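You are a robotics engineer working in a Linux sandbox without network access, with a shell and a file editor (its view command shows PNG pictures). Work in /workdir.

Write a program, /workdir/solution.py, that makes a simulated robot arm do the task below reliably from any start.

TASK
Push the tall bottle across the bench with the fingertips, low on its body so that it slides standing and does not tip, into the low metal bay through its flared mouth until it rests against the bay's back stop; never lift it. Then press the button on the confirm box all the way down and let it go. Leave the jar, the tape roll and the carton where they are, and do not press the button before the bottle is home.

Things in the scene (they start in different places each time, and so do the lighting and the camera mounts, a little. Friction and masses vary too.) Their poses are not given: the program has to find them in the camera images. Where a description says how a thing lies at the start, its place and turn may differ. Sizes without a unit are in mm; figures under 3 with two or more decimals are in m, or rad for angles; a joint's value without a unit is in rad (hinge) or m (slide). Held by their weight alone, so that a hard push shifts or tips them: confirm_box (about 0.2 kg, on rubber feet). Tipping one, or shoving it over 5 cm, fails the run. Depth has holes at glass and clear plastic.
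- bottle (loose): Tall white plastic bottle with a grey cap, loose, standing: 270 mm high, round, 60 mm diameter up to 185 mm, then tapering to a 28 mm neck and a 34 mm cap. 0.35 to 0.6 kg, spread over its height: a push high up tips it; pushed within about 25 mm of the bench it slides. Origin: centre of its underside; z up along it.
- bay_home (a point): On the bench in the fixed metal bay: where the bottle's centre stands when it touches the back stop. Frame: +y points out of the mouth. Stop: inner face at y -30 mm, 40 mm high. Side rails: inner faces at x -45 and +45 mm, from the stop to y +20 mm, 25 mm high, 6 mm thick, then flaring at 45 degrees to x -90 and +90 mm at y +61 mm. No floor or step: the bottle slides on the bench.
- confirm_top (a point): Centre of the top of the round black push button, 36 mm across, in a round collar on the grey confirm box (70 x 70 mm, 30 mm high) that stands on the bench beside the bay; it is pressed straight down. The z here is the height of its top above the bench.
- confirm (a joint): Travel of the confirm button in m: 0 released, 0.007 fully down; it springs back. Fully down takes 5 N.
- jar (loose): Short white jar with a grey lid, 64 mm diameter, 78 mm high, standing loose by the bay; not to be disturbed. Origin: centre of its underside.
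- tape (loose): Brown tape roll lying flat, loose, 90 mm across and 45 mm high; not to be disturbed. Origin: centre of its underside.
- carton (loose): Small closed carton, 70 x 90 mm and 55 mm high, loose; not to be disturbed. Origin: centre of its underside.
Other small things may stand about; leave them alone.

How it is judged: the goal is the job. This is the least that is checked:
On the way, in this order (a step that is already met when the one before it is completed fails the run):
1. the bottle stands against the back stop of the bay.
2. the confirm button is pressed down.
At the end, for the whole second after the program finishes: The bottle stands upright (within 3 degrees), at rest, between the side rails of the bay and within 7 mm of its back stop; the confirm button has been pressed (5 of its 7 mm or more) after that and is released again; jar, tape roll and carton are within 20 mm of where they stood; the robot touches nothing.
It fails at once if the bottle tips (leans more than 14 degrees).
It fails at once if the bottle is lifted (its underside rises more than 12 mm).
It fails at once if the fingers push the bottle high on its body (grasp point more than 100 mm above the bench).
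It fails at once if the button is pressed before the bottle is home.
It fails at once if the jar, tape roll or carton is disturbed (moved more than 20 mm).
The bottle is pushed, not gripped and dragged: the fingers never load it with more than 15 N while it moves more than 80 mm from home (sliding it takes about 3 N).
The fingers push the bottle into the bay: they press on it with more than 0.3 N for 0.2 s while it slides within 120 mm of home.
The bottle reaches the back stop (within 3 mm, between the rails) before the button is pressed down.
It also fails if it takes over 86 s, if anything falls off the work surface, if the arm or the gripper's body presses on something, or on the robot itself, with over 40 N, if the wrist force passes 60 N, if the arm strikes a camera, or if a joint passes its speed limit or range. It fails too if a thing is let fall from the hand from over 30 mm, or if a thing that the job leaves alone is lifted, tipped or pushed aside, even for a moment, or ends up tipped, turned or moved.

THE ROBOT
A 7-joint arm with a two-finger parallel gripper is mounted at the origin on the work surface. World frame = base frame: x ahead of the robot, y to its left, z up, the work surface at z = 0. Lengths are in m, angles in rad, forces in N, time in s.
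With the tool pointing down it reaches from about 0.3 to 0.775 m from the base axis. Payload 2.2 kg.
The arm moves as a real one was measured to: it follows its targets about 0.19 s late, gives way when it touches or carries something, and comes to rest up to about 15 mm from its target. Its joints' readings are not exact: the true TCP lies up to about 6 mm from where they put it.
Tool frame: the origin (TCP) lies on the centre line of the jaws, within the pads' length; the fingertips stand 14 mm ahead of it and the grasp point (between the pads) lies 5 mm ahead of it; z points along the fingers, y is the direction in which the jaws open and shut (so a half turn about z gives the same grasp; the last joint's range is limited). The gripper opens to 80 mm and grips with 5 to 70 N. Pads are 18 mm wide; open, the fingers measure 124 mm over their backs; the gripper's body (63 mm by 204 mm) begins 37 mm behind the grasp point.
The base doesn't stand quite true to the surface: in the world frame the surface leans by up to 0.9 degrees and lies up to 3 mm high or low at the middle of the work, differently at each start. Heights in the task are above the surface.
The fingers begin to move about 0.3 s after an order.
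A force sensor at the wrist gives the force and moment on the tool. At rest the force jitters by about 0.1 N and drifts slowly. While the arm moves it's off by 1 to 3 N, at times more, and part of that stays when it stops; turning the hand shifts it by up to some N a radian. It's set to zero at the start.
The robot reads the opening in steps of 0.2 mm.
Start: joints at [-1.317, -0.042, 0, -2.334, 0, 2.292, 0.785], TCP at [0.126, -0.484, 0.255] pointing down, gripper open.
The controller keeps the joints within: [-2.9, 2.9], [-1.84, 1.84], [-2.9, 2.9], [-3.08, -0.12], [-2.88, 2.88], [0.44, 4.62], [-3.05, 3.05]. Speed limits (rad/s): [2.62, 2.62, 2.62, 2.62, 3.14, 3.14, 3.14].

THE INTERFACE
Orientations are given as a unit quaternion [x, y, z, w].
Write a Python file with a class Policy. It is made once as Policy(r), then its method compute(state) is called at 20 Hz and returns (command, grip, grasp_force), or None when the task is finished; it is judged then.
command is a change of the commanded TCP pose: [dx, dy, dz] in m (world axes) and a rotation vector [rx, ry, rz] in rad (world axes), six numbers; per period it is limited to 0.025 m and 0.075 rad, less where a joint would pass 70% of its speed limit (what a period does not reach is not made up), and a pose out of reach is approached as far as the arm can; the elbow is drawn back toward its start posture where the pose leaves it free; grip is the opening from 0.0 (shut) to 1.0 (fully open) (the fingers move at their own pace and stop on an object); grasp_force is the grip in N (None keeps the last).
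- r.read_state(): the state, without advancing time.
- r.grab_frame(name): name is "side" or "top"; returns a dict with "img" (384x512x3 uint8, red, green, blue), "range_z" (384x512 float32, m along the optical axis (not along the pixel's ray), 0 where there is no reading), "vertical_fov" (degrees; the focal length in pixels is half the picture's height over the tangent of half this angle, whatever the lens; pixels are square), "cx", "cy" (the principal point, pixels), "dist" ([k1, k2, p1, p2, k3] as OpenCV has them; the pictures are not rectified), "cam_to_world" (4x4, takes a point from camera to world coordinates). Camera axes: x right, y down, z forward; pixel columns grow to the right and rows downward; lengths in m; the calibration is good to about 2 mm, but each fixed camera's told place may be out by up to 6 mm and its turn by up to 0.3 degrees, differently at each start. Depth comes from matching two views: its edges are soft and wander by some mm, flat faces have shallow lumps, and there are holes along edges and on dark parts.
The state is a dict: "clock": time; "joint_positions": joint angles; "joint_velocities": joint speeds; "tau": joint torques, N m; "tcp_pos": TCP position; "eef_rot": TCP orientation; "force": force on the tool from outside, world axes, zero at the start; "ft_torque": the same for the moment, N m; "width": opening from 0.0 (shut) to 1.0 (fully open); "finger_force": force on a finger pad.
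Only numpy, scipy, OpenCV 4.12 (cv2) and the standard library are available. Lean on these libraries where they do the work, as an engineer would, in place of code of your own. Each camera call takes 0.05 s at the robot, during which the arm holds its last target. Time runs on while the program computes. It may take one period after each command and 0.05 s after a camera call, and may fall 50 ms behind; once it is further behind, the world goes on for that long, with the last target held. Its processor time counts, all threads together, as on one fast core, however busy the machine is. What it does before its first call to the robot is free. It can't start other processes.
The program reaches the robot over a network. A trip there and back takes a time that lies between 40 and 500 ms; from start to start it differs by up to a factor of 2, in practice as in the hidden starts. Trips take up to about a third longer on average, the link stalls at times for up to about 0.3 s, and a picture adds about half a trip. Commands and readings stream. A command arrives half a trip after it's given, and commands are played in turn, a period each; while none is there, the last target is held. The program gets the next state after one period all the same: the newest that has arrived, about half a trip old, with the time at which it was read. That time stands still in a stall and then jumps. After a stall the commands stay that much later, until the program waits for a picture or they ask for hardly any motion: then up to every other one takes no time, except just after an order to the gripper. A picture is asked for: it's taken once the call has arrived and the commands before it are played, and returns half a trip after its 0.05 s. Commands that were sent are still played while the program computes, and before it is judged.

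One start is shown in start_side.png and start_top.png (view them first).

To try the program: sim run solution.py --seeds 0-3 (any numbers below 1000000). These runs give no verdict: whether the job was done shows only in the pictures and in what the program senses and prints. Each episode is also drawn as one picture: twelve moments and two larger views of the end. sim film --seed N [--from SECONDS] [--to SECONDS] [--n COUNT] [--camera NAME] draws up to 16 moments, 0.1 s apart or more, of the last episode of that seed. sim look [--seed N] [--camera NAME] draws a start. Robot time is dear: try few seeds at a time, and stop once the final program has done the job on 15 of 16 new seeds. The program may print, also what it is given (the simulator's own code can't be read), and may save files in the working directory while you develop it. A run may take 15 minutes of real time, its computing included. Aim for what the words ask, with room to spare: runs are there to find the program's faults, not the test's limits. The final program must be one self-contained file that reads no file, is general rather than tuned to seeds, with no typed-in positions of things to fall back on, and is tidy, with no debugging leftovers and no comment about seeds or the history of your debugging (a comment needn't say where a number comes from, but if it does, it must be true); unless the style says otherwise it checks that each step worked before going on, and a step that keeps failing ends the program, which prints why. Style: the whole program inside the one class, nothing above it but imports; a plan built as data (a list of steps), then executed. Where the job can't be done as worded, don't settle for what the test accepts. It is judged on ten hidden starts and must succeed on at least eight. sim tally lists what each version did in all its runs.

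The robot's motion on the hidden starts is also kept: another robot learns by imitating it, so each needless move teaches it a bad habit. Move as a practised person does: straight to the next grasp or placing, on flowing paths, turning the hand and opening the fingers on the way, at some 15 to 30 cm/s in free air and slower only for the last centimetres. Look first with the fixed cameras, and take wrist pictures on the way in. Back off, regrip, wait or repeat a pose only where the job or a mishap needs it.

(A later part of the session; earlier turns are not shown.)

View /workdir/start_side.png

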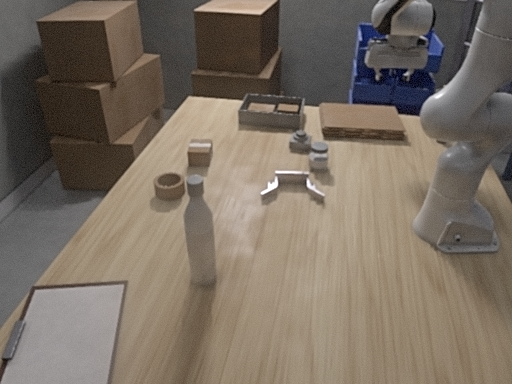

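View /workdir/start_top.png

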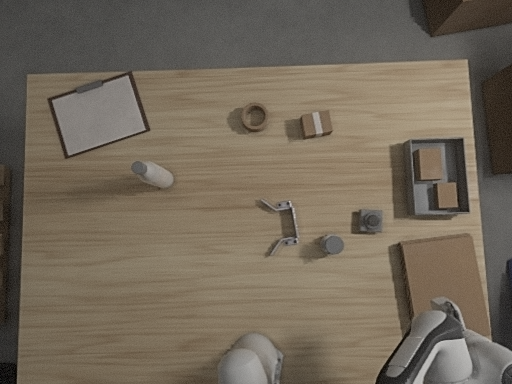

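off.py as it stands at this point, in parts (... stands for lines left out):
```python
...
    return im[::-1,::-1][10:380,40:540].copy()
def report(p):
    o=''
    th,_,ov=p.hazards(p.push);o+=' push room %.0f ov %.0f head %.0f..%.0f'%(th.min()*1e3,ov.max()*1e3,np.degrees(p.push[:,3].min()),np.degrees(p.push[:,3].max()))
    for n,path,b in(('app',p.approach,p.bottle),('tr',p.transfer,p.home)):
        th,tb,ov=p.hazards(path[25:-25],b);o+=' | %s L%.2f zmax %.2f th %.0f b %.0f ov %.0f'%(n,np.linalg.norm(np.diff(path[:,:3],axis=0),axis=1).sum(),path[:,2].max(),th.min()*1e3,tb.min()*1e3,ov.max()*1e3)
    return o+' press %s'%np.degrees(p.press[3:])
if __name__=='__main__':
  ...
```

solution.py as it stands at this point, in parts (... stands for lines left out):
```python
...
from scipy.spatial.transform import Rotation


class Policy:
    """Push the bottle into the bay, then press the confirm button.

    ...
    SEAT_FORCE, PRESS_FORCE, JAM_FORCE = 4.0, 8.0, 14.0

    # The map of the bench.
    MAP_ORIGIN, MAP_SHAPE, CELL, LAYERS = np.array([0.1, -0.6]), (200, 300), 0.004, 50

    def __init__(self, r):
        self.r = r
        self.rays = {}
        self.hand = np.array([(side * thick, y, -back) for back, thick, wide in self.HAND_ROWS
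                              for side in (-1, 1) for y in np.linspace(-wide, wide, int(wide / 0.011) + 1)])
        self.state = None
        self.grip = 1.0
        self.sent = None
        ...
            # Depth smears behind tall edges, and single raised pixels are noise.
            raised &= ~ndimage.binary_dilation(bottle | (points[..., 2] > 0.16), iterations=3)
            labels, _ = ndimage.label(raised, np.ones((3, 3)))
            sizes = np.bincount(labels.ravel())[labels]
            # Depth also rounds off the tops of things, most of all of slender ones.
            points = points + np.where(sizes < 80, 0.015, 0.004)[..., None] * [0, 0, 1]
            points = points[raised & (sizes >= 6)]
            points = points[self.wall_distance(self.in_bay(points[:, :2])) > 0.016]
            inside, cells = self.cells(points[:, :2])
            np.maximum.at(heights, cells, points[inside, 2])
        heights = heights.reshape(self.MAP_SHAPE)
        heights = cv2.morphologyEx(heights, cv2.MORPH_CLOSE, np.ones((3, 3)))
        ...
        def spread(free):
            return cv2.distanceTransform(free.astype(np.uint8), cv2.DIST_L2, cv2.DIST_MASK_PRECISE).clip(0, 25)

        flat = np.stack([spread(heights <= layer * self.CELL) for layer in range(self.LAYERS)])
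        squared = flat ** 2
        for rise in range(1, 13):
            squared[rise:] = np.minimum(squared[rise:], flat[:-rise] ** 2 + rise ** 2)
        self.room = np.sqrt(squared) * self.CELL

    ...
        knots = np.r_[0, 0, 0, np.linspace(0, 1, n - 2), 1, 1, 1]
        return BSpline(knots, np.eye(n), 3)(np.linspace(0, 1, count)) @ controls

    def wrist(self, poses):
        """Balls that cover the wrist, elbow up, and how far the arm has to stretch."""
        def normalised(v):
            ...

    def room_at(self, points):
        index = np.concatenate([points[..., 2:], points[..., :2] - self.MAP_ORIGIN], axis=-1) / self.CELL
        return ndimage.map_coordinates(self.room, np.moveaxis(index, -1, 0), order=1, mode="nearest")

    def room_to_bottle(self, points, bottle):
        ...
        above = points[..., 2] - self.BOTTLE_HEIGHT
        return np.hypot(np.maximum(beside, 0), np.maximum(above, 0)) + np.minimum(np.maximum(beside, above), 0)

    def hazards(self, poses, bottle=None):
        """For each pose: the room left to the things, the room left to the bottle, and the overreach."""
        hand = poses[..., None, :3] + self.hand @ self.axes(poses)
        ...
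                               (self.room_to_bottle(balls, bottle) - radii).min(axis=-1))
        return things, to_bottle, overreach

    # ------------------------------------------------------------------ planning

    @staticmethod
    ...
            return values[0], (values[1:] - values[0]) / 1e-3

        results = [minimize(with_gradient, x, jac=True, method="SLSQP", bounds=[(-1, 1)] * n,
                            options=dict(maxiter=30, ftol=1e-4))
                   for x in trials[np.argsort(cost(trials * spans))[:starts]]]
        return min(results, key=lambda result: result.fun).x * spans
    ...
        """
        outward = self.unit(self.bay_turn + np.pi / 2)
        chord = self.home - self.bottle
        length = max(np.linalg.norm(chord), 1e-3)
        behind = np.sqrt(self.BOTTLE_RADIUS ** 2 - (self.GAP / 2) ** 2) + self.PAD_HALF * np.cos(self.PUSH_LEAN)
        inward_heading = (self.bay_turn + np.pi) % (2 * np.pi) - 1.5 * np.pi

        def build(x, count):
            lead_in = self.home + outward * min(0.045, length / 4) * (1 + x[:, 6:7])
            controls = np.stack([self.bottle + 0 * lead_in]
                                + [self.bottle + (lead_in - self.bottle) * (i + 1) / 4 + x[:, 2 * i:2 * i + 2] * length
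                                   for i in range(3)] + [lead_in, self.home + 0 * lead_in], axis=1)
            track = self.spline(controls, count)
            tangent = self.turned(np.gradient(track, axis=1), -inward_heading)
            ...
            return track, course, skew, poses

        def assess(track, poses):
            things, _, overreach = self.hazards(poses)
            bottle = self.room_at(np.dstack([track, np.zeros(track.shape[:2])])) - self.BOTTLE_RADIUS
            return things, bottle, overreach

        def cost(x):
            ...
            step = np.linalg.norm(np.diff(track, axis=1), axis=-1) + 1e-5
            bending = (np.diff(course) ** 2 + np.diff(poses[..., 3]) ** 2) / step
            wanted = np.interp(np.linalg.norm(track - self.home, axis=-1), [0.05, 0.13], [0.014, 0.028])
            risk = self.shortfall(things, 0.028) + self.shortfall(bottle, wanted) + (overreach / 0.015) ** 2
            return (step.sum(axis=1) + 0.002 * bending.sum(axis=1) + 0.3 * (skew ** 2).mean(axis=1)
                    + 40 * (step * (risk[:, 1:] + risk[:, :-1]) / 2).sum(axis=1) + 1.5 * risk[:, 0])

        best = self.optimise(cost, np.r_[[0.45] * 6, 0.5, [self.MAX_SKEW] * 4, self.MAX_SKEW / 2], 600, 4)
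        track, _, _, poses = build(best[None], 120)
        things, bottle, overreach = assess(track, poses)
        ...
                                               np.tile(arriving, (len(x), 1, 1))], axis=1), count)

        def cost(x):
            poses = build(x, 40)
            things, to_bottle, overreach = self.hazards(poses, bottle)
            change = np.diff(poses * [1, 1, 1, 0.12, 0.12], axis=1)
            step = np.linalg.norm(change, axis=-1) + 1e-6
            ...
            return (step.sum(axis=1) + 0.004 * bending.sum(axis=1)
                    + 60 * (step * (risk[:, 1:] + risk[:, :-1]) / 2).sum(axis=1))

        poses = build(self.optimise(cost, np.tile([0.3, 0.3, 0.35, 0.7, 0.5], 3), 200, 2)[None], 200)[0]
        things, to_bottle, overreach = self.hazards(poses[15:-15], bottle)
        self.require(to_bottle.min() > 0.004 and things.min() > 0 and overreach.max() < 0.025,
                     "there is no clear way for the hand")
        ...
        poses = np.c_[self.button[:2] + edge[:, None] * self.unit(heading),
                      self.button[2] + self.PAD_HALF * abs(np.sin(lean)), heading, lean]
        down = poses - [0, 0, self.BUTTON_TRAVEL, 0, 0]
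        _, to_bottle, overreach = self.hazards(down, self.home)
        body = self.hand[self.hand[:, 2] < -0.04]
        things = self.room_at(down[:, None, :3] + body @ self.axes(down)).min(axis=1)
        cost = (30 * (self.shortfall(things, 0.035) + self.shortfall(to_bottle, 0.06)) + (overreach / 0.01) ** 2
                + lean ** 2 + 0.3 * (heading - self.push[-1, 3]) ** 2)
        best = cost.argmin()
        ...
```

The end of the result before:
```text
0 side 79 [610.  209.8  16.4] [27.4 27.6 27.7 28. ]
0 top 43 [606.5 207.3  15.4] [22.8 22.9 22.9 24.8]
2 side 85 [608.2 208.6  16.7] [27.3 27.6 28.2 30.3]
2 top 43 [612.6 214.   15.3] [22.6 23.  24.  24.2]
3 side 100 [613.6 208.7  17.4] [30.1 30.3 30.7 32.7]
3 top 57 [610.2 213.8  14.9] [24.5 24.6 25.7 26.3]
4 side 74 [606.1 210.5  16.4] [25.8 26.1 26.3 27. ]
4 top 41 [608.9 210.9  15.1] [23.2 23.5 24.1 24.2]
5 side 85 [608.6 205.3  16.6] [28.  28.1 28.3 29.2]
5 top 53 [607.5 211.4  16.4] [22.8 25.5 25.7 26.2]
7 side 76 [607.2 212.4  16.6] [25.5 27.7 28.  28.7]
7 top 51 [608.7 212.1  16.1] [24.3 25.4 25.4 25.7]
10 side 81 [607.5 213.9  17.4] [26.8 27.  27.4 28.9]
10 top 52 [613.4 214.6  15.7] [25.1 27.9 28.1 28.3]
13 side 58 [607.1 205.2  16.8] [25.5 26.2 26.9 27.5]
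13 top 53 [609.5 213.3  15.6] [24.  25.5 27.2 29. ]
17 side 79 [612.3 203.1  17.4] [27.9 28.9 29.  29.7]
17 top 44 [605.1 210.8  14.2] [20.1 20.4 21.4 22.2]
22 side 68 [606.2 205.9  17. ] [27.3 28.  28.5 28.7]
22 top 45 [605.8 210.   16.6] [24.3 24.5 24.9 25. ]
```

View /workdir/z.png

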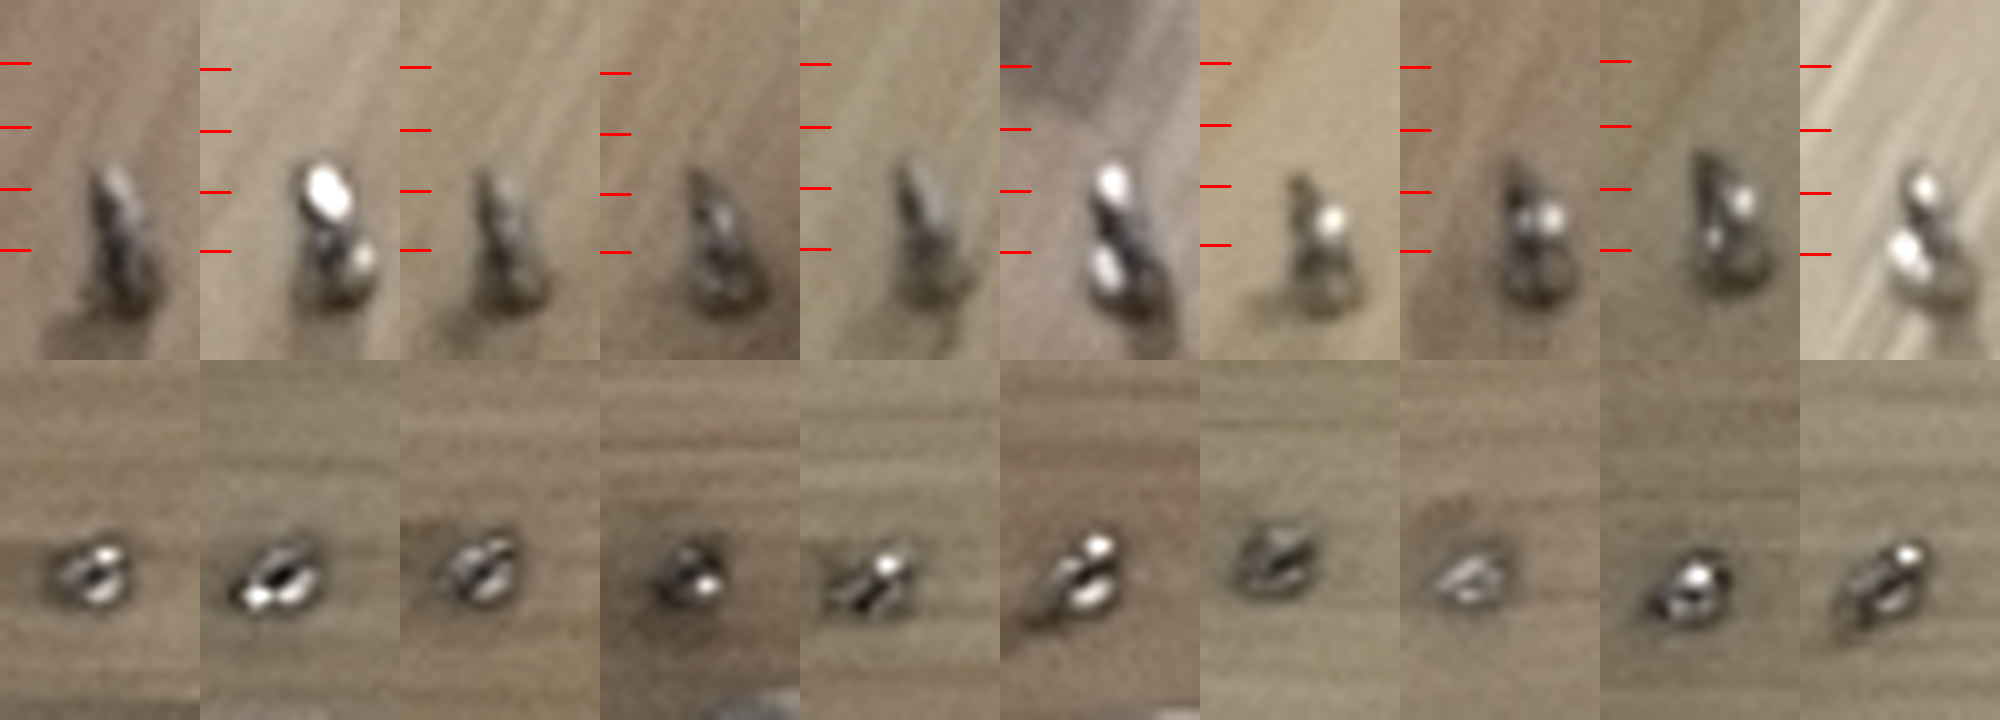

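```bash
cd /workdir; python3 - <<'E'
s=open('solution.py').read()
def rep(a,b):
    global s
    assert s.count(a)==1,a
    s=s.replace(a,b)
rep('''        self.hand = np.array([(side * thick, y, -back) for back, thick, wide in self.HAND_ROWS
                              for side in (-1, 1) for y in np.linspace(-wide, wide, int(wide / 0.011) + 1)])
''','''        self.hand = self.hand_points(0.022, (1,))
        self.rough_hand = self.hand_points(0.05, (-1, 1))
''')
rep('''    def wrist(self, poses):''','''    def hand_points(self, spacing, faces):
        """Points on the hand in the tool's axes, from the tips. Face 1 is the underside when it leans back."""
        return np.array([(face * thick, y, -back) for back, thick, wide in self.HAND_ROWS for face in faces
                         for y in np.linspace(-wide, wide, int(2 * wide / spacing) + 1)])

    def wrist(self, poses):''')
rep('''            sizes = np.bincount(labels.ravel())[labels]
            # Depth also rounds off the tops of things, most of all of slender ones.
            points = points + np.where(sizes < 80, 0.015, 0.004)[..., None] * [0, 0, 1]
            points = points[raised & (sizes >= 6)]
''','''            points = points[raised & (np.bincount(labels.ravel())[labels] >= 6)]
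''')
rep("np.maximum.at(heights, cells, points[inside, 2])","np.maximum.at(heights, cells, points[inside, 2] + self.CELL)")
rep('''        for rise in range(1, 13):
            squared[rise:] = np.minimum(squared[rise:], flat[:-rise] ** 2 + rise ** 2)''','''        # Room above a thing counts for more than room beside it, as heights are known better.
        for rise in range(1, 10):
            squared[rise:] = np.minimum(squared[rise:], flat[:-rise] ** 2 + (1.4 * rise) ** 2)''')
a=s.index('    def hazards');b=s.index('    # ------------------------------------------------------------------ planning')
s=s[:a]+'''    def overreach(self, stretch):
        return np.maximum(stretch - self.REACH[1], self.REACH[0] - stretch).clip(0)

    def hazards(self, poses, bottle, hand):
        """For each pose: the room left to the things, the room left to the bottle, and the overreach."""
        hand = poses[..., None, :3] + hand @ self.axes(poses)
        balls, radii, stretch = self.wrist(poses)
        to_bottle = np.minimum(self.room_to_bottle(hand, bottle).min(axis=-1),
                               (self.room_to_bottle(balls, bottle) - radii).min(axis=-1))
        return self.room_at(hand).min(axis=-1), to_bottle, self.overreach(stretch)

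'''+s[b:]
rep('''        return ndimage.map_coordinates(self.room, np.moveaxis(index, -1, 0), order=1, mode="nearest")''',
'''        room = np.full(points.shape[:-1], 0.1)
        low = index[..., 0] < len(self.room)
        room[low] = ndimage.map_coordinates(self.room, index[low].T, order=1, mode="nearest")
        return room''')
rep("for layer in range(self.LAYERS)])","for layer in range(int(heights.max() / self.CELL) + 10)])")
rep("CELL, LAYERS = np.array([0.1, -0.6]), (200, 300), 0.004, 50","CELL = np.array([0.1, -0.6]), (200, 300), 0.004")
rep('''            things, _, overreach = self.hazards(poses)
''','''            things = self.room_at(poses[..., None, :3] + self.hand @ self.axes(poses)).min(axis=-1)
''')
rep("            return things, bottle, overreach","            return things, bottle, self.overreach(self.wrist(poses)[2])")
rep('''                                + [self.bottle + (lead_in - self.bottle) * (i + 1) / 4 + x[:, 2 * i:2 * i + 2] * length
''','''                                + [self.bottle + (lead_in - self.bottle) * (i + 1) / 4 + x[:, 2 * i:2 * i + 2] @ frame
''')
rep("        length = max(np.linalg.norm(chord), 1e-3)\n","        length, frame = np.linalg.norm(chord), np.array([chord, [-chord[1], chord[0]]])\n")
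rep("np.r_[[0.45] * 6,","np.r_[[0.15, 0.45] * 3,")
rep("self.shortfall(things, 0.028)","self.shortfall(things, 0.026)")
rep("0.002 * bending.sum","0.003 * bending.sum")
rep("600, 4)","400, 3)")
rep("poses = build(x, 40)\n            things, to_bottle, overreach = self.hazards(poses, bottle)","poses = build(x, 32)\n            things, to_bottle, overreach = self.hazards(poses, bottle, self.rough_hand)")
rep("self.hazards(poses[15:-15], bottle)","self.hazards(poses[15:-15], bottle, self.hand_points(0.01, (-1, 1)))")
rep("200, 2)[None]","150, 2)[None]")
rep("maxiter=30, ftol=1e-4","maxiter=22, ftol=3e-4")
rep('''        _, to_bottle, overreach = self.hazards(down, self.home)
        body = self.hand[self.hand[:, 2] < -0.04]
        things = self.room_at(down[:, None, :3] + body @ self.axes(down)).min(axis=1)
''','''        hand = self.hand_points(0.015, (-1, 1))
        things, to_bottle, overreach = self.hazards(down, self.home, hand[hand[:, 2] < -0.04])
''')
open('solution.py','w').write(s)
s=open('off.py').read()
rep("p.hazards(p.push)","p.hazards(p.push,p.home,p.hand)")
rep("p.hazards(path[25:-25],b)","p.hazards(path[25:-25],b,p.hand_points(.01,(-1,1)))")
open('off.py','w').write(s)
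E
cat > mk.py <<'E'
s=open('solution.py').read().replace('class Policy:','class Base:')
s+='''

import pickle,time,os
class Policy(Base):
    def __init__(s,r):
        super().__init__(r);s.L=[];s.seen=[];s.done=None;s.frames=[]
    def look(s,n):
        v=super().look(n);s.frames.append(v['img']);return v
    def see_bottle(s):
        b=super().see_bottle();print('seen in bay',np.round(s.in_bay(b)*1e3,1),'t',round(s.state['clock'],2));s.at_stop=len(s.L);return b
    def compute(s,st):
        if s.done is None:
            c=super().compute(st)
            if c is not None:
                s.L.append(dict(st=st,pose=s.pose,tip=s.tip(),trim=s.trim,grip=s.grip));return c
            s.done=0;print('end t',st['clock'],'start',s.L[2]['st']['clock'] if s.L else None)
        top,side=s.look('top'),s.look('side')
        try:
            b=s.find_body(side,s.home)-s.top_shift;print('final side',np.round(s.in_bay(b)*1e3,1))
        except s.Failed as e: print(e)
        d={k:getattr(s,k,None) for k in 'L bottle home bay_turn button push approach transfer press bench room at_stop frames'.split()}
        d['last']=(top,side)
        name='/workdir/log/run_%d_%d.pkl'%(time.time(),os.getpid());pickle.dump(d,open(name,'wb'));print(name)
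'''
open('dbg.py','w').write(s)
E
cat > tr.py <<'E'
import sys,pickle,numpy as np
from scipy.spatial.transform import Rotation as Ro
np.set_printoptions(suppress=True,linewidth=220,precision=1)
d=pickle.load(open(sys.argv[1],'rb'));k=int(sys.argv[2]) if len(sys.argv)>2 else 3
print(d['bottle']*1e3,d['home']*1e3,d['push'][-1][:3]*1e3,d['press'][:3]*1e3)
for i,l in enumerate(d['L']):
    if i%k==0:print(i,'%.2f'%l['st']['clock'],l['pose'][:3]*1e3,np.degrees(l['pose'][3:]).round(),'tip',l['tip']*1e3,'trim',l['trim']*1e3,'F',l['st']['force'],'w %.0f ff %.1f'%(l['st']['width']*80,l['st']['finger_force']))
E
export OMP_NUM_THREADS=1 OPENBLAS_NUM_THREADS=1; python3 off.py | grep -v bottle; python3 mk.py; sim run dbg.py --seeds 0; python3 tr.py $(ls -t log/run* | head -1)
```

View /workdir/plan1.png

```text
      push room 24 ov 0 head -84..-75 | app L0.89 zmax 0.25 th 47 b 26 ov 0 | tr L0.65 zmax 0.28 th 63 b 46 ov 0 press [-84. -15.] t 0.96
      push room 26 ov 0 head -119..-76 | app L1.09 zmax 0.24 th 100 b 25 ov 14 | tr L0.76 zmax 0.32 th 100 b 49 ov 0 press [-75.8   0. ] t 0.99
      push room 23 ov 0 head -106..-69 | app L0.98 zmax 0.26 th 89 b 26 ov 0 | tr L0.65 zmax 0.30 th 65 b 41 ov 0 press [-105.7  -25. ] t 0.92
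      push room 14 ov 0 head -94..-58 | app L1.23 zmax 0.37 th 100 b 27 ov 0 | tr L0.67 zmax 0.22 th 77 b 43 ov 1 press [-103.7  -20. ] t 0.90
      push room 23 ov 0 head -97..-84 | app L1.07 zmax 0.31 th 62 b 27 ov 0 | tr L0.65 zmax 0.17 th 54 b 42 ov 0 press [-97.3   0. ] t 0.83
      push room 20 ov 0 head -102..-50 | app L0.96 zmax 0.24 th 100 b 26 ov 1 | tr L0.62 zmax 0.17 th 46 b 39 ov 0 press [-101.8    0. ] t 1.04
      push room 22 ov 0 head -140..-106 | app L0.98 zmax 0.25 th 100 b 25 ov 1 | tr L0.68 zmax 0.29 th 100 b 46 ov 0 press [-105.7    0. ] t 0.89
      push room 23 ov 0 head -96..-88 | app L1.12 zmax 0.35 th 59 b 26 ov 0 | tr L0.65 zmax 0.29 th 69 b 49 ov 0 press [-95.5 -15. ] t 0.85
      push room 26 ov 0 head -101..-83 | app L1.30 zmax 0.36 th 100 b 26 ov 0 | tr L0.69 zmax 0.29 th 58 b 39 ov 0 press [-101.2  -10. ] t 0.83
      push room 23 ov 0 head -103..-89 | app L1.02 zmax 0.24 th 100 b 26 ov 0 | tr L0.68 zmax 0.29 th 100 b 45 ov 0 press [-102.5  -20. ] t 0.97
      push room 26 ov 0 head -94..-81 | app L1.16 zmax 0.30 th 100 b 25 ov 0 | tr L0.64 zmax 0.28 th 100 b 44 ov 0 press [-81.2 -25. ] t 0.87
      push room 23 ov 0 head -111..-82 | app L1.12 zmax 0.24 th 100 b 25 ov 1 | tr L0.60 zmax 0.16 th 44 b 39 ov 0 press [-82.4   0. ] t 0.84
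      push room 20 ov 1 head -131..-62 | app L1.09 zmax 0.24 th 98 b 26 ov 1 | tr L0.56 zmax 0.16 th 43 b 39 ov 0 press [-106.9    0. ] t 0.95
      push room 26 ov 0 head -105..-86 | app L1.25 zmax 0.35 th 100 b 26 ov 0 | tr L0.71 zmax 0.28 th 100 b 47 ov 0 press [-94.7   0. ] t 0.62
      push room 19 ov 0 head -108..-51 | app L1.07 zmax 0.24 th 100 b 26 ov 0 | tr L0.66 zmax 0.29 th 100 b 45 ov 0 press [-90.6   0. ] t 1.09
      push room 26 ov 0 head -96..-77 | app L1.16 zmax 0.24 th 84 b 25 ov 10 | tr L0.58 zmax 0.18 th 55 b 41 ov 1 press [-77.1 -10. ] t 0.84
      push room 27 ov 0 head -97..-95 | app L1.25 zmax 0.34 th 100 b 26 ov 0 | tr L0.67 zmax 0.29 th 94 b 45 ov 0 press [-95.1 -15. ] t 0.67
      push room 19 ov 0 head -93..-37 | app L1.08 zmax 0.33 th 100 b 27 ov 1 | tr L0.67 zmax 0.18 th 50 b 41 ov 1 press [-92.9   0. ] t 1.03
      push room 20 ov 0 head -102..-55 | app L0.96 zmax 0.26 th 100 b 27 ov 0 | tr L0.68 zmax 0.18 th 47 b 40 ov 1 press [-102.3    0. ] t 1.07
      push room 23 ov 0 head -122..-112 | app L1.00 zmax 0.25 th 24 b 25 ov 0 | tr L0.48 zmax 0.16 th 41 b 38 ov 0 press [-112.4    0. ] t 0.97
      push room 23 ov 0 head -83..-72 | app L1.07 zmax 0.33 th 100 b 26 ov 0 | tr L0.71 zmax 0.29 th 100 b 47 ov 0 press [-103.1    0. ] t 0.97
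      push room 24 ov 0 head -112..-97 | app L1.12 zmax 0.23 th 100 b 25 ov 11 | tr L0.67 zmax 0.28 th 84 b 44 ov 0 press [-98.5 -20. ] t 0.92
      push room 24 ov 0 head -83..-73 | app L1.17 zmax 0.33 th 100 b 27 ov 0 | tr L0.64 zmax 0.28 th 100 b 46 ov 0 press [-82.8 -25. ] t 0.89
      push room 21 ov 0 head -109..-75 | app L1.13 zmax 0.24 th 97 b 26 ov 0 | tr L0.65 zmax 0.18 th 51 b 39 ov 0 press [-96.1 -10. ] t 1.00
seed 0: ran (21.47 s, 1.68 s of it while the program computed)
  peaks (forces smoothed over 0.04 s; joint_speed as a share of its limit): {'wrist_N': 21.39, 'joint_speed': 0.7}
  printed:
    Could not push the bottle home: the back stop was not felt
    seen in bay [-4.5  0.8] t 11.75
    Could not push the bottle home: the hand ran into something
    seen in bay [-5.   0.1] t 16.93
    Could not push the bottle home: the hand ran into something
    Giving up after 3 tries to push the bottle home.
    end t 19.6167 start 1.25
    final side [-3.6 -3. ]
    /workdir/log/run_1799215811_5329.pkl
seed 0 drawn, picture: /workdir/pics/film_26_0.png
1 run
[ 528.7 -152. ] [ 533.4 -153.6] [ 537.3 -123.3   18. ] [ 569.2 -301.5   56.9]
0 0.00 [ 125.8 -481.4  242.7] [-255.    0.] tip [ 125.3 -482.8  242.9] trim [0. 0. 0.] F [0. 0. 0.] w 80 ff 0.0
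3 1.30 [ 128.9 -473.3  241.7] [-254.    1.] tip [ 125.3 -482.8  242.8] trim [0. 0. 0.] F [0. 0. 0.] w 80 ff 0.0
6 1.45 [ 136.  -454.5  239.7] [-250.    4.] tip [ 125.2 -482.7  242.7] trim [0. 0. 0.] F [-0.1 -0.2  0.1] w 80 ff 0.0
9 1.60 [ 147.1 -425.3  237.2] [-244.    7.] tip [ 126.5 -480.1  240.7] trim [0. 0. 0.] F [-0.5  0.1  0.3] w 80 ff 0.0
12 1.75 [ 161.1 -388.   235.3] [-237.   12.] tip [ 132.5 -468.6  235.4] trim [-0.5  0.4  2.2] F [-0.5 -0.  -0.3] w 68 ff 0.0
15 1.90 [ 175.5 -349.4  234.9] [-228.   17.] tip [ 144.2 -445.8  230.6] trim [-1.8  1.2  4.8] F [-0.2 -0.8 -0.2] w 53 ff 0.0
18 2.05 [ 189.7 -310.8  236.2] [-220.   21.] tip [ 159.4 -412.1  229.3] trim [-3.7  1.9  6.2] F [ 0.6 -0.2  0. ] w 40 ff 0.0
21 2.20 [ 203.6 -272.1  239.1] [-212.   26.] tip [ 175.5 -372.8  231.6] trim [-5.8  2.6  6.5] F [-1.4 -0.7  0.3] w 38 ff 0.0
24 2.35 [ 217.1 -233.5  243.4] [-203.   30.] tip [ 190.  -331.9  235.4] trim [-7.5  3.2  6.1] F [-0.3 -0.1 -0.2] w 38 ff 0.0
27 2.50 [ 230.  -194.8  248.9] [-194.   33.] tip [ 202.8 -291.1  239.1] trim [-8.5  3.7  5.6] F [-1.1 -0.4 -0. ] w 38 ff 0.0
30 2.65 [ 242.2 -156.   254.8] [-185.   37.] tip [ 215.  -250.3  242.7] trim [-9.1  3.9  5.4] F [-0.3 -0.4  0.4] w 38 ff 0.0
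33 2.80 [ 253.4 -116.8  260. ] [-175.   40.] tip [ 226.9 -209.6  247. ] trim [-9.4  3.9  5.5] F [ 0.1 -0.4 -0.8] w 38 ff 0.0
36 2.95 [263.7 -77.1 263.1] [-166.   42.] tip [ 238.5 -169.   252.3] trim [-9.3  3.9  5.7] F [-0.  -0.4  0.9] w 38 ff 0.0
39 3.10 [272.8 -37.  262.9] [-157.   44.] tip [ 249.2 -128.3  257.9] trim [-9.   3.8  5.9] F [0.2 0.4 1.1] w 38 ff 0.0
42 3.25 [281.1   3.1 259.1] [-147.   46.] tip [257.4 -87.5 261.2] trim [-7.9  3.5  6.3] F [-0.4 -0.9  1.1] w 38 ff 0.0
45 3.40 [289.1  42.9 252. ] [-138.   48.] tip [262.9 -47.3 261.9] trim [-5.6  3.   6.8] F [-1.2 -1.3  1.1] w 38 ff 0.0
48 3.55 [297.4  82.  241.8] [-129.   49.] tip [268.4  -8.4 262.1] trim [-2.6  2.4  6.2] F [-0.4 -1.5 -0.1] w 38 ff 0.0
51 3.70 [306.8 119.8 228.4] [-120.   50.] tip [275.5  29.3 259.4] trim [-0.1  1.6  4.6] F [-1.  -1.3  1.2] w 38 ff 0.0
54 3.85 [318.4 155.7 211.8] [-111.   50.] tip [283.9  65.2 253.5] trim [2.  0.7 3. ] F [-0.1 -1.   1.1] w 38 ff 0.0
57 4.00 [334.  188.  191.7] [-102.   49.] tip [293.6  99.6 244.3] trim [ 3.5 -0.4  1.2] F [-1.7 -0.4  0.6] w 38 ff 0.0
60 4.15 [355.4 212.6 168.9] [-94.  48.] tip [306.2 133.2 230.8] trim [ 3.7 -1.2 -0.2] F [-0.6 -1.9  0.6] w 38 ff 0.0
63 4.30 [382.9 228.  143.6] [-87.  46.] tip [322.4 166.2 211.4] trim [ 2.8 -1.4 -0.8] F [-0.7 -1.2  1.4] w 38 ff 0.0
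66 4.45 [413.7 234.1 116.7] [-80.  43.] tip [341.8 195.3 187.3] trim [ 2.  -1.  -0.8] F [-0.6  0.   0.1] w 38 ff 0.0
69 4.60 [444.4 233.   88.7] [-75.  39.] tip [365.6 216.  159.6] trim [ 1.9  0.1 -0.3] F [-0.5 -0.1  0.5] w 38 ff 0.0
72 4.75 [469.8 228.4  59.4] [-72.  37.] tip [394.1 226.7 131.4] trim [2.4 1.5 0.2] F [-1.4 -1.7  1.2] w 38 ff 0.0
75 4.90 [484.1 222.3  34.8] [-70.  35.] tip [425.  228.4 104.2] trim [2.8 3.  0.5] F [-0.  -1.8  1. ] w 38 ff 0.0
78 5.06 [490.8 213.5  20.6] [-69.  35.] tip [454.8 223.8  76. ] trim [3.1 5.  0.3] F [-0.  -2.3  0. ] w 38 ff 0.0
81 5.20 [494.5 204.5  18. ] [-69.  35.] tip [473.1 218.1  51.4] trim [3.6 7.2 0.1] F [ 0.3 -2.7 -0.3] w 38 ff 0.0
84 5.35 [496.9 198.2  18. ] [-69.  35.] tip [483.1 212.4  29.3] trim [ 5.   8.8 -0.5] F [ 0.1 -1.6  0.4] w 38 ff 0.0
87 5.50 [499.  191.8  18. ] [-69.  35.] tip [488.3 207.2  17.8] trim [ 6.5  8.3 -0.3] F [-0.7 -2.  -0.2] w 38 ff 0.0
90 5.65 [500.5 183.2  18. ] [-70.  35.] tip [493.9 203.4  16.3] trim [6.  7.9 0.7] F [-0.7 -1.5  0.8] w 38 ff 0.0
93 5.80 [503.3 168.2  18. ] [-70.  35.] tip [499.4 198.9  16. ] trim [4.5 7.9 1.2] F [-0.1 -1.4  0.7] w 38 ff 0.0
96 5.95 [506.3 152.   18. ] [-70.  35.] tip [504.  192.1  15.1] trim [3.3 7.7 1.7] F [ 0.2 -1.4  0.8] w 38 ff 0.0
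99 6.10 [509.3 135.8  18. ] [-71.  35.] tip [507.8 184.6  14.5] trim [1.5 7.3 2.7] F [-1.2  1.4  2.1] w 38 ff 1.1
102 6.25 [512.5 119.6  18. ] [-72.  35.] tip [511.5 172.3  14.5] trim [-0.7  6.8  3.6] F [-1.3  0.8  1.8] w 38 ff 1.1
105 6.40 [515.7 103.4  18. ] [-73.  35.] tip [514.6 154.8  14.6] trim [-2.6  6.5  4.1] F [-0.7  0.5  0.7] w 38 ff 1.0
108 6.55 [519.1  87.3  18. ] [-74.  35.] tip [516.3 136.3  14.8] trim [-3.9  6.3  4.8] F [-1.1 -0.5  0.3] w 38 ff 0.9
111 6.70 [522.6  71.3  18. ] [-76.  35.] tip [517.  118.8  14.9] trim [-4.4  6.1  5.6] F [ 0.5 -0.1  0.5] w 38 ff 0.8
114 6.85 [526.3  55.2  18. ] [-78.  35.] tip [517.9 102.2  15.1] trim [-4.5  6.1  6.3] F [ 0.2 -0.4  0. ] w 38 ff 0.7
117 7.00 [530.1  39.3  18. ] [-80.  35.] tip [519.4  85.8  15.3] trim [-4.3  6.2  6.8] F [-0.6 -0.4 -0.9] w 38 ff 0.7
120 7.15 [533.8  23.4  18. ] [-82.  35.] tip [521.7  70.   16.2] trim [-3.8  6.3  7.2] F [-0.2  0.  -0.5] w 38 ff 0.8
123 7.30 [537.1   7.3  18. ] [-85.  35.] tip [524.   54.7  17.7] trim [-3.2  6.4  7. ] F [-0.5 -0.4 -1.3] w 38 ff 0.8
126 7.45 [539.8  -8.8  18. ] [-87.  35.] tip [525.2  39.   18.9] trim [-1.9  6.7  6.5] F [-0.7  0.3 -1.2] w 38 ff 0.8
129 7.60 [541.6 -25.2  18. ] [-88.  35.] tip [526.9  22.9  20.6] trim [0.  7.2 5.7] F [-0.6 -0.2 -1.6] w 38 ff 0.8
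132 7.75 [542.9 -41.6  18. ] [-90.  35.] tip [529.7   7.1  23.2] trim [1.7 7.5 4.3] F [-1.1 -0.2 -1. ] w 38 ff 0.8
135 7.90 [543.8 -58.   18. ] [-92.  35.] tip [532.6  -8.5  25.3] trim [3.  7.6 2.2] F [-0.6  0.2 -0.6] w 38 ff 0.8
138 8.05 [544.2 -74.4  18. ] [-94.  35.] tip [535.5 -24.1  25.3] trim [4.  7.6 0.5] F [-1.   0.6 -0.7] w 38 ff 1.2
141 8.20 [544.1 -90.7  18. ] [-97.  35.] tip [538.4 -39.2  25. ] trim [ 4.7  7.6 -0.6] F [-1.3  0.9  1.5] w 38 ff 1.1
144 8.35 [ 543.5 -105.8   18. ] [-100.   35.] tip [540.8 -54.1  24.9] trim [ 5.1  7.7 -2. ] F [-1.4  0.3  2.9] w 38 ff 1.3
147 8.50 [ 543.  -113.4   18. ] [-102.   35.] tip [543.  -69.   24.8] trim [ 5.   7.6 -3.6] F [-0.8  1.5  3.3] w 38 ff 1.5
150 8.65 [ 542.7 -117.1   18. ] [-104.   35.] tip [545.  -83.5  24.3] trim [ 4.4  7.6 -4.8] F [-0.8  0.5  4. ] w 38 ff 1.8
153 8.80 [ 542.3 -120.6   18. ] [-105.   35.] tip [546.6 -94.9  23.4] trim [ 3.5  7.7 -5.5] F [-0.4  1.7  5.2] w 38 ff 2.2
156 8.95 [ 541.6 -124.2   18. ] [-106.   35.] tip [ 547.2 -100.1   22.5] trim [ 2.6  7.7 -5.6] F [-1.   1.8  5.7] w 38 ff 2.4
159 9.10 [ 540.5 -127.8   18. ] [-106.   35.] tip [ 547.4 -101.8   22. ] trim [ 2.   7.8 -5.5] F [-0.3  2.5  6.2] w 38 ff 2.5
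162 9.25 [ 539.3 -131.3   18. ] [-106.   35.] tip [ 547.3 -104.3   22.1] trim [ 1.6  7.8 -5.5] F [0.2 2.5 6.2] w 38 ff 2.5
165 9.40 [ 538.2 -134.9   18. ] [-106.   35.] tip [ 546.5 -107.9   22.1] trim [ 1.7  7.8 -5.7] F [-0.   2.3  6.1] w 38 ff 2.5
168 9.55 [ 537.  -138.5   18. ] [-106.   35.] tip [ 545.7 -112.    22.1] trim [ 2.   7.8 -6.2] F [0.3 2.3 5.6] w 38 ff 2.5
171 9.70 [ 535.8 -142.    18. ] [-106.   35.] tip [ 544.8 -115.6   22.1] trim [ 2.4  7.8 -7. ] F [0.2 2.3 5.8] w 38 ff 2.5
174 9.85 [ 534.6 -145.6   18. ] [-106.   35.] tip [ 544.1 -119.2   22.1] trim [ 2.5  7.8 -7.9] F [0.2 2.4 6.2] w 38 ff 2.5
177 10.00 [ 533.5 -149.2   18. ] [-106.   35.] tip [ 543.2 -122.7   22. ] trim [ 2.3  7.8 -8.7] F [0.2 2.6 6. ] w 38 ff 2.5
180 10.15 [ 532.4 -152.5   18. ] [-106.   35.] tip [ 542.3 -126.4   21.9] trim [ 1.9  7.9 -9.1] F [0.4 2.9 6. ] w 38 ff 2.5
183 10.30 [ 531.8 -154.3   18. ] [-106.   35.] tip [ 541.3 -130.1   21.6] trim [ 1.3  8.1 -9.2] F [0.5 2.3 6.5] w 38 ff 2.6
186 10.45 [ 532.1 -153.    18. ] [-106.   35.] tip [ 540.5 -133.1   21.3] trim [ 0.7  8.2 -9. ] F [-0.4  5.3  8.3] w 38 ff 3.6
189 10.60 [ 534.5 -144.6   18. ] [-106.   35.] tip [ 540.5 -133.1   21.1] trim [ 0.3  8.  -8.9] F [0.3 5.  8.5] w 38 ff 3.6
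192 10.75 [ 538.8 -129.2   18. ] [-106.   35.] tip [ 540.5 -133.1   21. ] trim [-0.6  6.9 -9.5] F [-0.   4.8  8.3] w 38 ff 3.5
195 10.90 [ 542.3 -116.9   19.3] [-106.   35.] tip [ 540.6 -132.6   21. ] trim [ -1.6   7.3 -10.6] F [0.1 1.2 5.5] w 38 ff 2.2
198 11.05 [ 543.7 -111.9   31.1] [-106.   35.] tip [ 539.7 -130.2   18.7] trim [ -1.7   7.4 -10.6] F [ 0.5 -2.   1.2] w 38 ff 0.2
201 11.20 [ 545.1 -106.8   46.8] [-106.   35.] tip [ 538.1 -119.9   12.5] trim [-0.3  6.9 -8.3] F [-1.5 -1.  -0.4] w 38 ff 0.0
204 11.35 [ 546.5 -101.8   62.4] [-106.   35.] tip [ 539.8 -109.4   11.7] trim [ 0.6  4.3 -5.6] F [-1.2 -1.2  0.1] w 38 ff 0.0
207 11.50 [547.6 -97.9  74.6] [-106.   35.] tip [ 543.5 -104.3   19.5] trim [-0.3  1.1 -5.5] F [-0.9 -1.4 -1.4] w 38 ff 0.0
210 11.65 [547.9 -96.8  77.9] [-106.   35.] tip [ 548.3 -101.6   36.9] trim [-2.4  0.  -6.4] F [-0.5 -1.4  0.9] w 38 ff 0.0
213 12.53 [545.3 -96.4  78.1] [-104.   35.] tip [ 549.6 -100.5   66.1] trim [-3.2  1.3 -6.1] F [-0.8 -1.3  0.4] w 38 ff 0.0
216 12.68 [534.7 -94.5  78.5] [-96.  36.] tip [ 549.6 -100.5   66.1] trim [-2.7  2.8 -5.7] F [-0.8 -1.3  0.5] w 38 ff 0.0
219 12.82 [519.6 -92.   79.2] [-85.  37.] tip [548.  -99.5  65.5] trim [-2.   3.2 -5.5] F [-0.3 -1.6  0.4] w 38 ff 0.0
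222 12.97 [504.8 -90.5  79.8] [-74.  37.] tip [544.4 -96.4  65.2] trim [-0.   2.2 -5.1] F [ 0.7 -1.8  0.9] w 38 ff 0.0
225 13.12 [489.8 -91.2  80. ] [-63.  38.] tip [536.4 -93.7  65.1] trim [ 4.1  0.2 -4.7] F [-0.3 -1.2  1.1] w 38 ff 0.0
228 13.28 [475.9 -94.4  79.6] [-52.  38.] tip [523.5 -93.2  66.4] trim [1.1 1.5 1.2] F [-0.7 -0.6 -0.5] w 38 ff 0.0
231 13.43 [ 465.4 -101.    78.5] [-41.  38.] tip [509.4 -94.7  68.5] trim [0.1 3.7 3.6] F [ 0.3 -0.5  1.1] w 38 ff 0.0
234 13.57 [ 459.4 -111.4   76.6] [-29.  37.] tip [492.5 -97.3  71.4] trim [0.6 5.5 4. ] F [-0.3 -1.8 -0. ] w 38 ff 0.0
237 13.72 [ 457.4 -124.7   72.9] [-18.  37.] tip [476.9 -97.1  74.7] trim [0.6 5.2 4.5] F [-1.1 -0.5  0.4] w 38 ff 0.0
240 13.88 [ 458.7 -139.7   64.9] [-7. 36.] tip [465.5 -99.8  75.5] trim [0.4 3.9 5.2] F [-0.9 -1.1  0.5] w 38 ff 0.0
243 14.03 [ 462.8 -151.7   48.6] [ 1. 35.] tip [ 458.6 -106.2   72.7] trim [1.2 3.4 6.5] F [-1.2 -1.9  0.8] w 38 ff 0.0
246 14.18 [ 470.5 -156.4   28.2] [ 5. 35.] tip [ 458.1 -111.4   68. ] trim [1.4 3.4 8.7] F [ 0.  -1.1  0.7] w 38 ff 0.0
249 14.32 [ 481.1 -156.2   18.8] [ 6. 35.] tip [ 457.5 -115.8   63.9] trim [ 1.4  3.1 11.2] F [ 0.3 -1.1  0.7] w 38 ff 0.0
252 14.47 [ 489.3 -155.4   18. ] [ 6. 35.] tip [ 457.9 -122.4   56.2] trim [ 1.1  1.8 14.6] F [ 0. -1.  1.] w 38 ff 0.0
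255 14.62 [ 495.9 -154.7   18. ] [ 5. 35.] tip [ 463.9 -131.1   46. ] trim [-0.3 -3.7 15. ] F [-0.1 -2.5  0. ] w 38 ff 0.0
258 14.78 [ 499.2 -152.4   18. ] [ 2. 35.] tip [ 475.  -130.5   41.4] trim [ -3.8 -10.5  13.3] F [ 0.7 -1.6  0.7] w 38 ff 0.0
261 14.93 [ 499.9 -148.8   18. ] [-5. 35.] tip [ 484.9 -128.4   42.9] trim [-10.4 -15.   11.2] F [ 0.7 -1.4  0.1] w 38 ff 0.0
264 15.07 [ 501.2 -144.1   18. ] [-13.  35.] tip [ 490.  -133.    44.3] trim [ -8.4 -15.    1.2] F [ 0.  -1.1  1.1] w 38 ff 0.0
267 15.22 [ 503.7 -138.5   18. ] [-25.  35.] tip [ 491.1 -138.8   42. ] trim [ -3.5 -15.  -10.5] F [ 0.7 -1.7  0.7] w 38 ff 0.0
270 15.38 [ 507.3 -133.5   18. ] [-36.  35.] tip [ 489.8 -139.1   36.5] trim [ -0.2 -15.  -14.7] F [ 0.1 -2.4  1.1] w 38 ff 0.0
273 15.53 [ 511.7 -129.2   18. ] [-47.  35.] tip [ 493.4 -134.9   27. ] trim [  1.8 -15.  -15. ] F [-0.  -2.2  0.5] w 38 ff 0.0
276 15.68 [ 511.4 -125.6   18. ] [-51.  35.] tip [ 497.  -131.8   22.2] trim [  3.4 -15.  -14.8] F [-2.6 -6.4  5.8] w 38 ff 2.6
279 15.82 [ 503.5 -116.1   18. ] [-51.  35.] tip [ 501.4 -123.7   21.3] trim [  5.3 -14.3 -15. ] F [-0.4 -1.6  0.8] w 38 ff 0.2
282 15.97 [ 493.3 -103.6   18. ] [-51.  35.] tip [ 506.1 -115.6   19.3] trim [  4.4 -14.9 -15. ] F [-1.6 -4.7  2.5] w 38 ff 1.8
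285 16.12 [487.2 -96.2  22. ] [-51.  35.] tip [ 504.  -113.5   16.2] trim [  3.8 -15.  -14.6] F [-1.3 -5.2  1.6] w 38 ff 1.5
288 16.27 [484.1 -92.4  36.3] [-51.  35.] tip [ 499.5 -105.5   11.7] trim [  3.5 -15.  -12.4] F [-0.5 -4.4  1.1] w 38 ff 0.7
291 16.43 [480.8 -88.4  52. ] [-51.  35.] tip [492.2 -91.7   7.2] trim [  2.4 -15.   -8.7] F [-1.4 -2.9  0.1] w 38 ff 0.5
294 16.57 [477.5 -84.4  67.3] [-51.  35.] tip [488.  -83.5  12.8] trim [  2.8 -15.   -7.1] F [-1.  -1.9 -0.7] w 38 ff 0.1
297 16.73 [475.6 -82.   76.5] [-51.  35.] tip [486.5 -78.4  29.6] trim [  2.8 -15.   -8.6] F [-0.3 -0.7 -0.1] w 38 ff 0.0
300 16.88 [475.3 -81.7  78. ] [-51.  35.] tip [485.  -74.9  51.3] trim [  0.9 -15.   -8. ] F [ 0.1 -1.7  1.1] w 38 ff 0.0
303 17.77 [472.5 -86.3  79.1] [-48.  35.] tip [474.2 -71.4  75.5] trim [  1.1 -15.   -6.9] F [-0.5 -1.8  0.3] w 38 ff 0.0
306 17.92 [465.5 -98.9  81.9] [-39.  35.] tip [474.1 -71.3  75.4] trim [  1.9 -15.   -6.4] F [-0.2 -1.4  0.4] w 38 ff 0.0
309 18.07 [ 457.9 -115.3   84.4] [-28.  35.] tip [473.3 -72.3  74.8] trim [  2.9 -15.   -6.1] F [ 0.  -0.6  0.5] w 38 ff 0.0
312 18.22 [ 453.2 -131.3   84.7] [-17.  35.] tip [473.  -79.9  76.4] trim [  3.8 -15.   -6.5] F [-0.3 -1.8  0.4] w 38 ff 0.0
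315 18.37 [ 453.1 -146.1   81.3] [-6. 35.] tip [468.9 -94.8  79.9] trim [  2.6 -14.8  -6.1] F [ 0.3 -1.3  1.5] w 38 ff 0.0
318 18.52 [ 457.2 -159.2   73.2] [ 5. 35.] tip [ 461.  -112.2   83.4] trim [  1.6 -14.5  -5.9] F [-0.6 -1.7  0.4] w 38 ff 0.0
321 18.67 [ 463.  -169.2   56.3] [15. 35.] tip [ 450.7 -127.9   84.7] trim [  3.3 -15.   -5.8] F [-0.3 -2.3 -0.1] w 38 ff 0.0
324 18.82 [ 470.5 -171.9   33.1] [19. 35.] tip [ 447.5 -139.    85.3] trim [  5.8 -14.9  -6.8] F [-0.8 -1.   1.1] w 38 ff 0.0
327 18.98 [ 480.1 -169.4   20.1] [20. 35.] tip [ 451.7 -141.5   77.5] trim [  5.6 -15.   -5.5] F [-0.1 -1.3  0.8] w 38 ff 0.0
330 19.12 [ 488.8 -166.3   18. ] [20. 35.] tip [ 454.7 -144.8   60.6] trim [  4.3 -15.    0.3] F [-0.5 -1.4  1.6] w 38 ff 0.0
333 19.27 [ 495.2 -164.    18. ] [20. 35.] tip [ 461.9 -151.4   40.4] trim [  6.1 -15.    0.5] F [-0.7 -2.2 -0.4] w 38 ff 0.0
336 19.42 [ 499.6 -161.3   18. ] [18. 35.] tip [ 472.8 -147.9   30.6] trim [  6.7 -15.   -3.3] F [ 0.4 -1.5 -0.6] w 38 ff 0.0
339 19.57 [ 499.5 -157.7   18. ] [12. 35.] tip [ 474.3 -147.3   30. ] trim [  6.6 -15.   -7.3] F [-12.9  -3.9   3.6] w 38 ff 6.7
```

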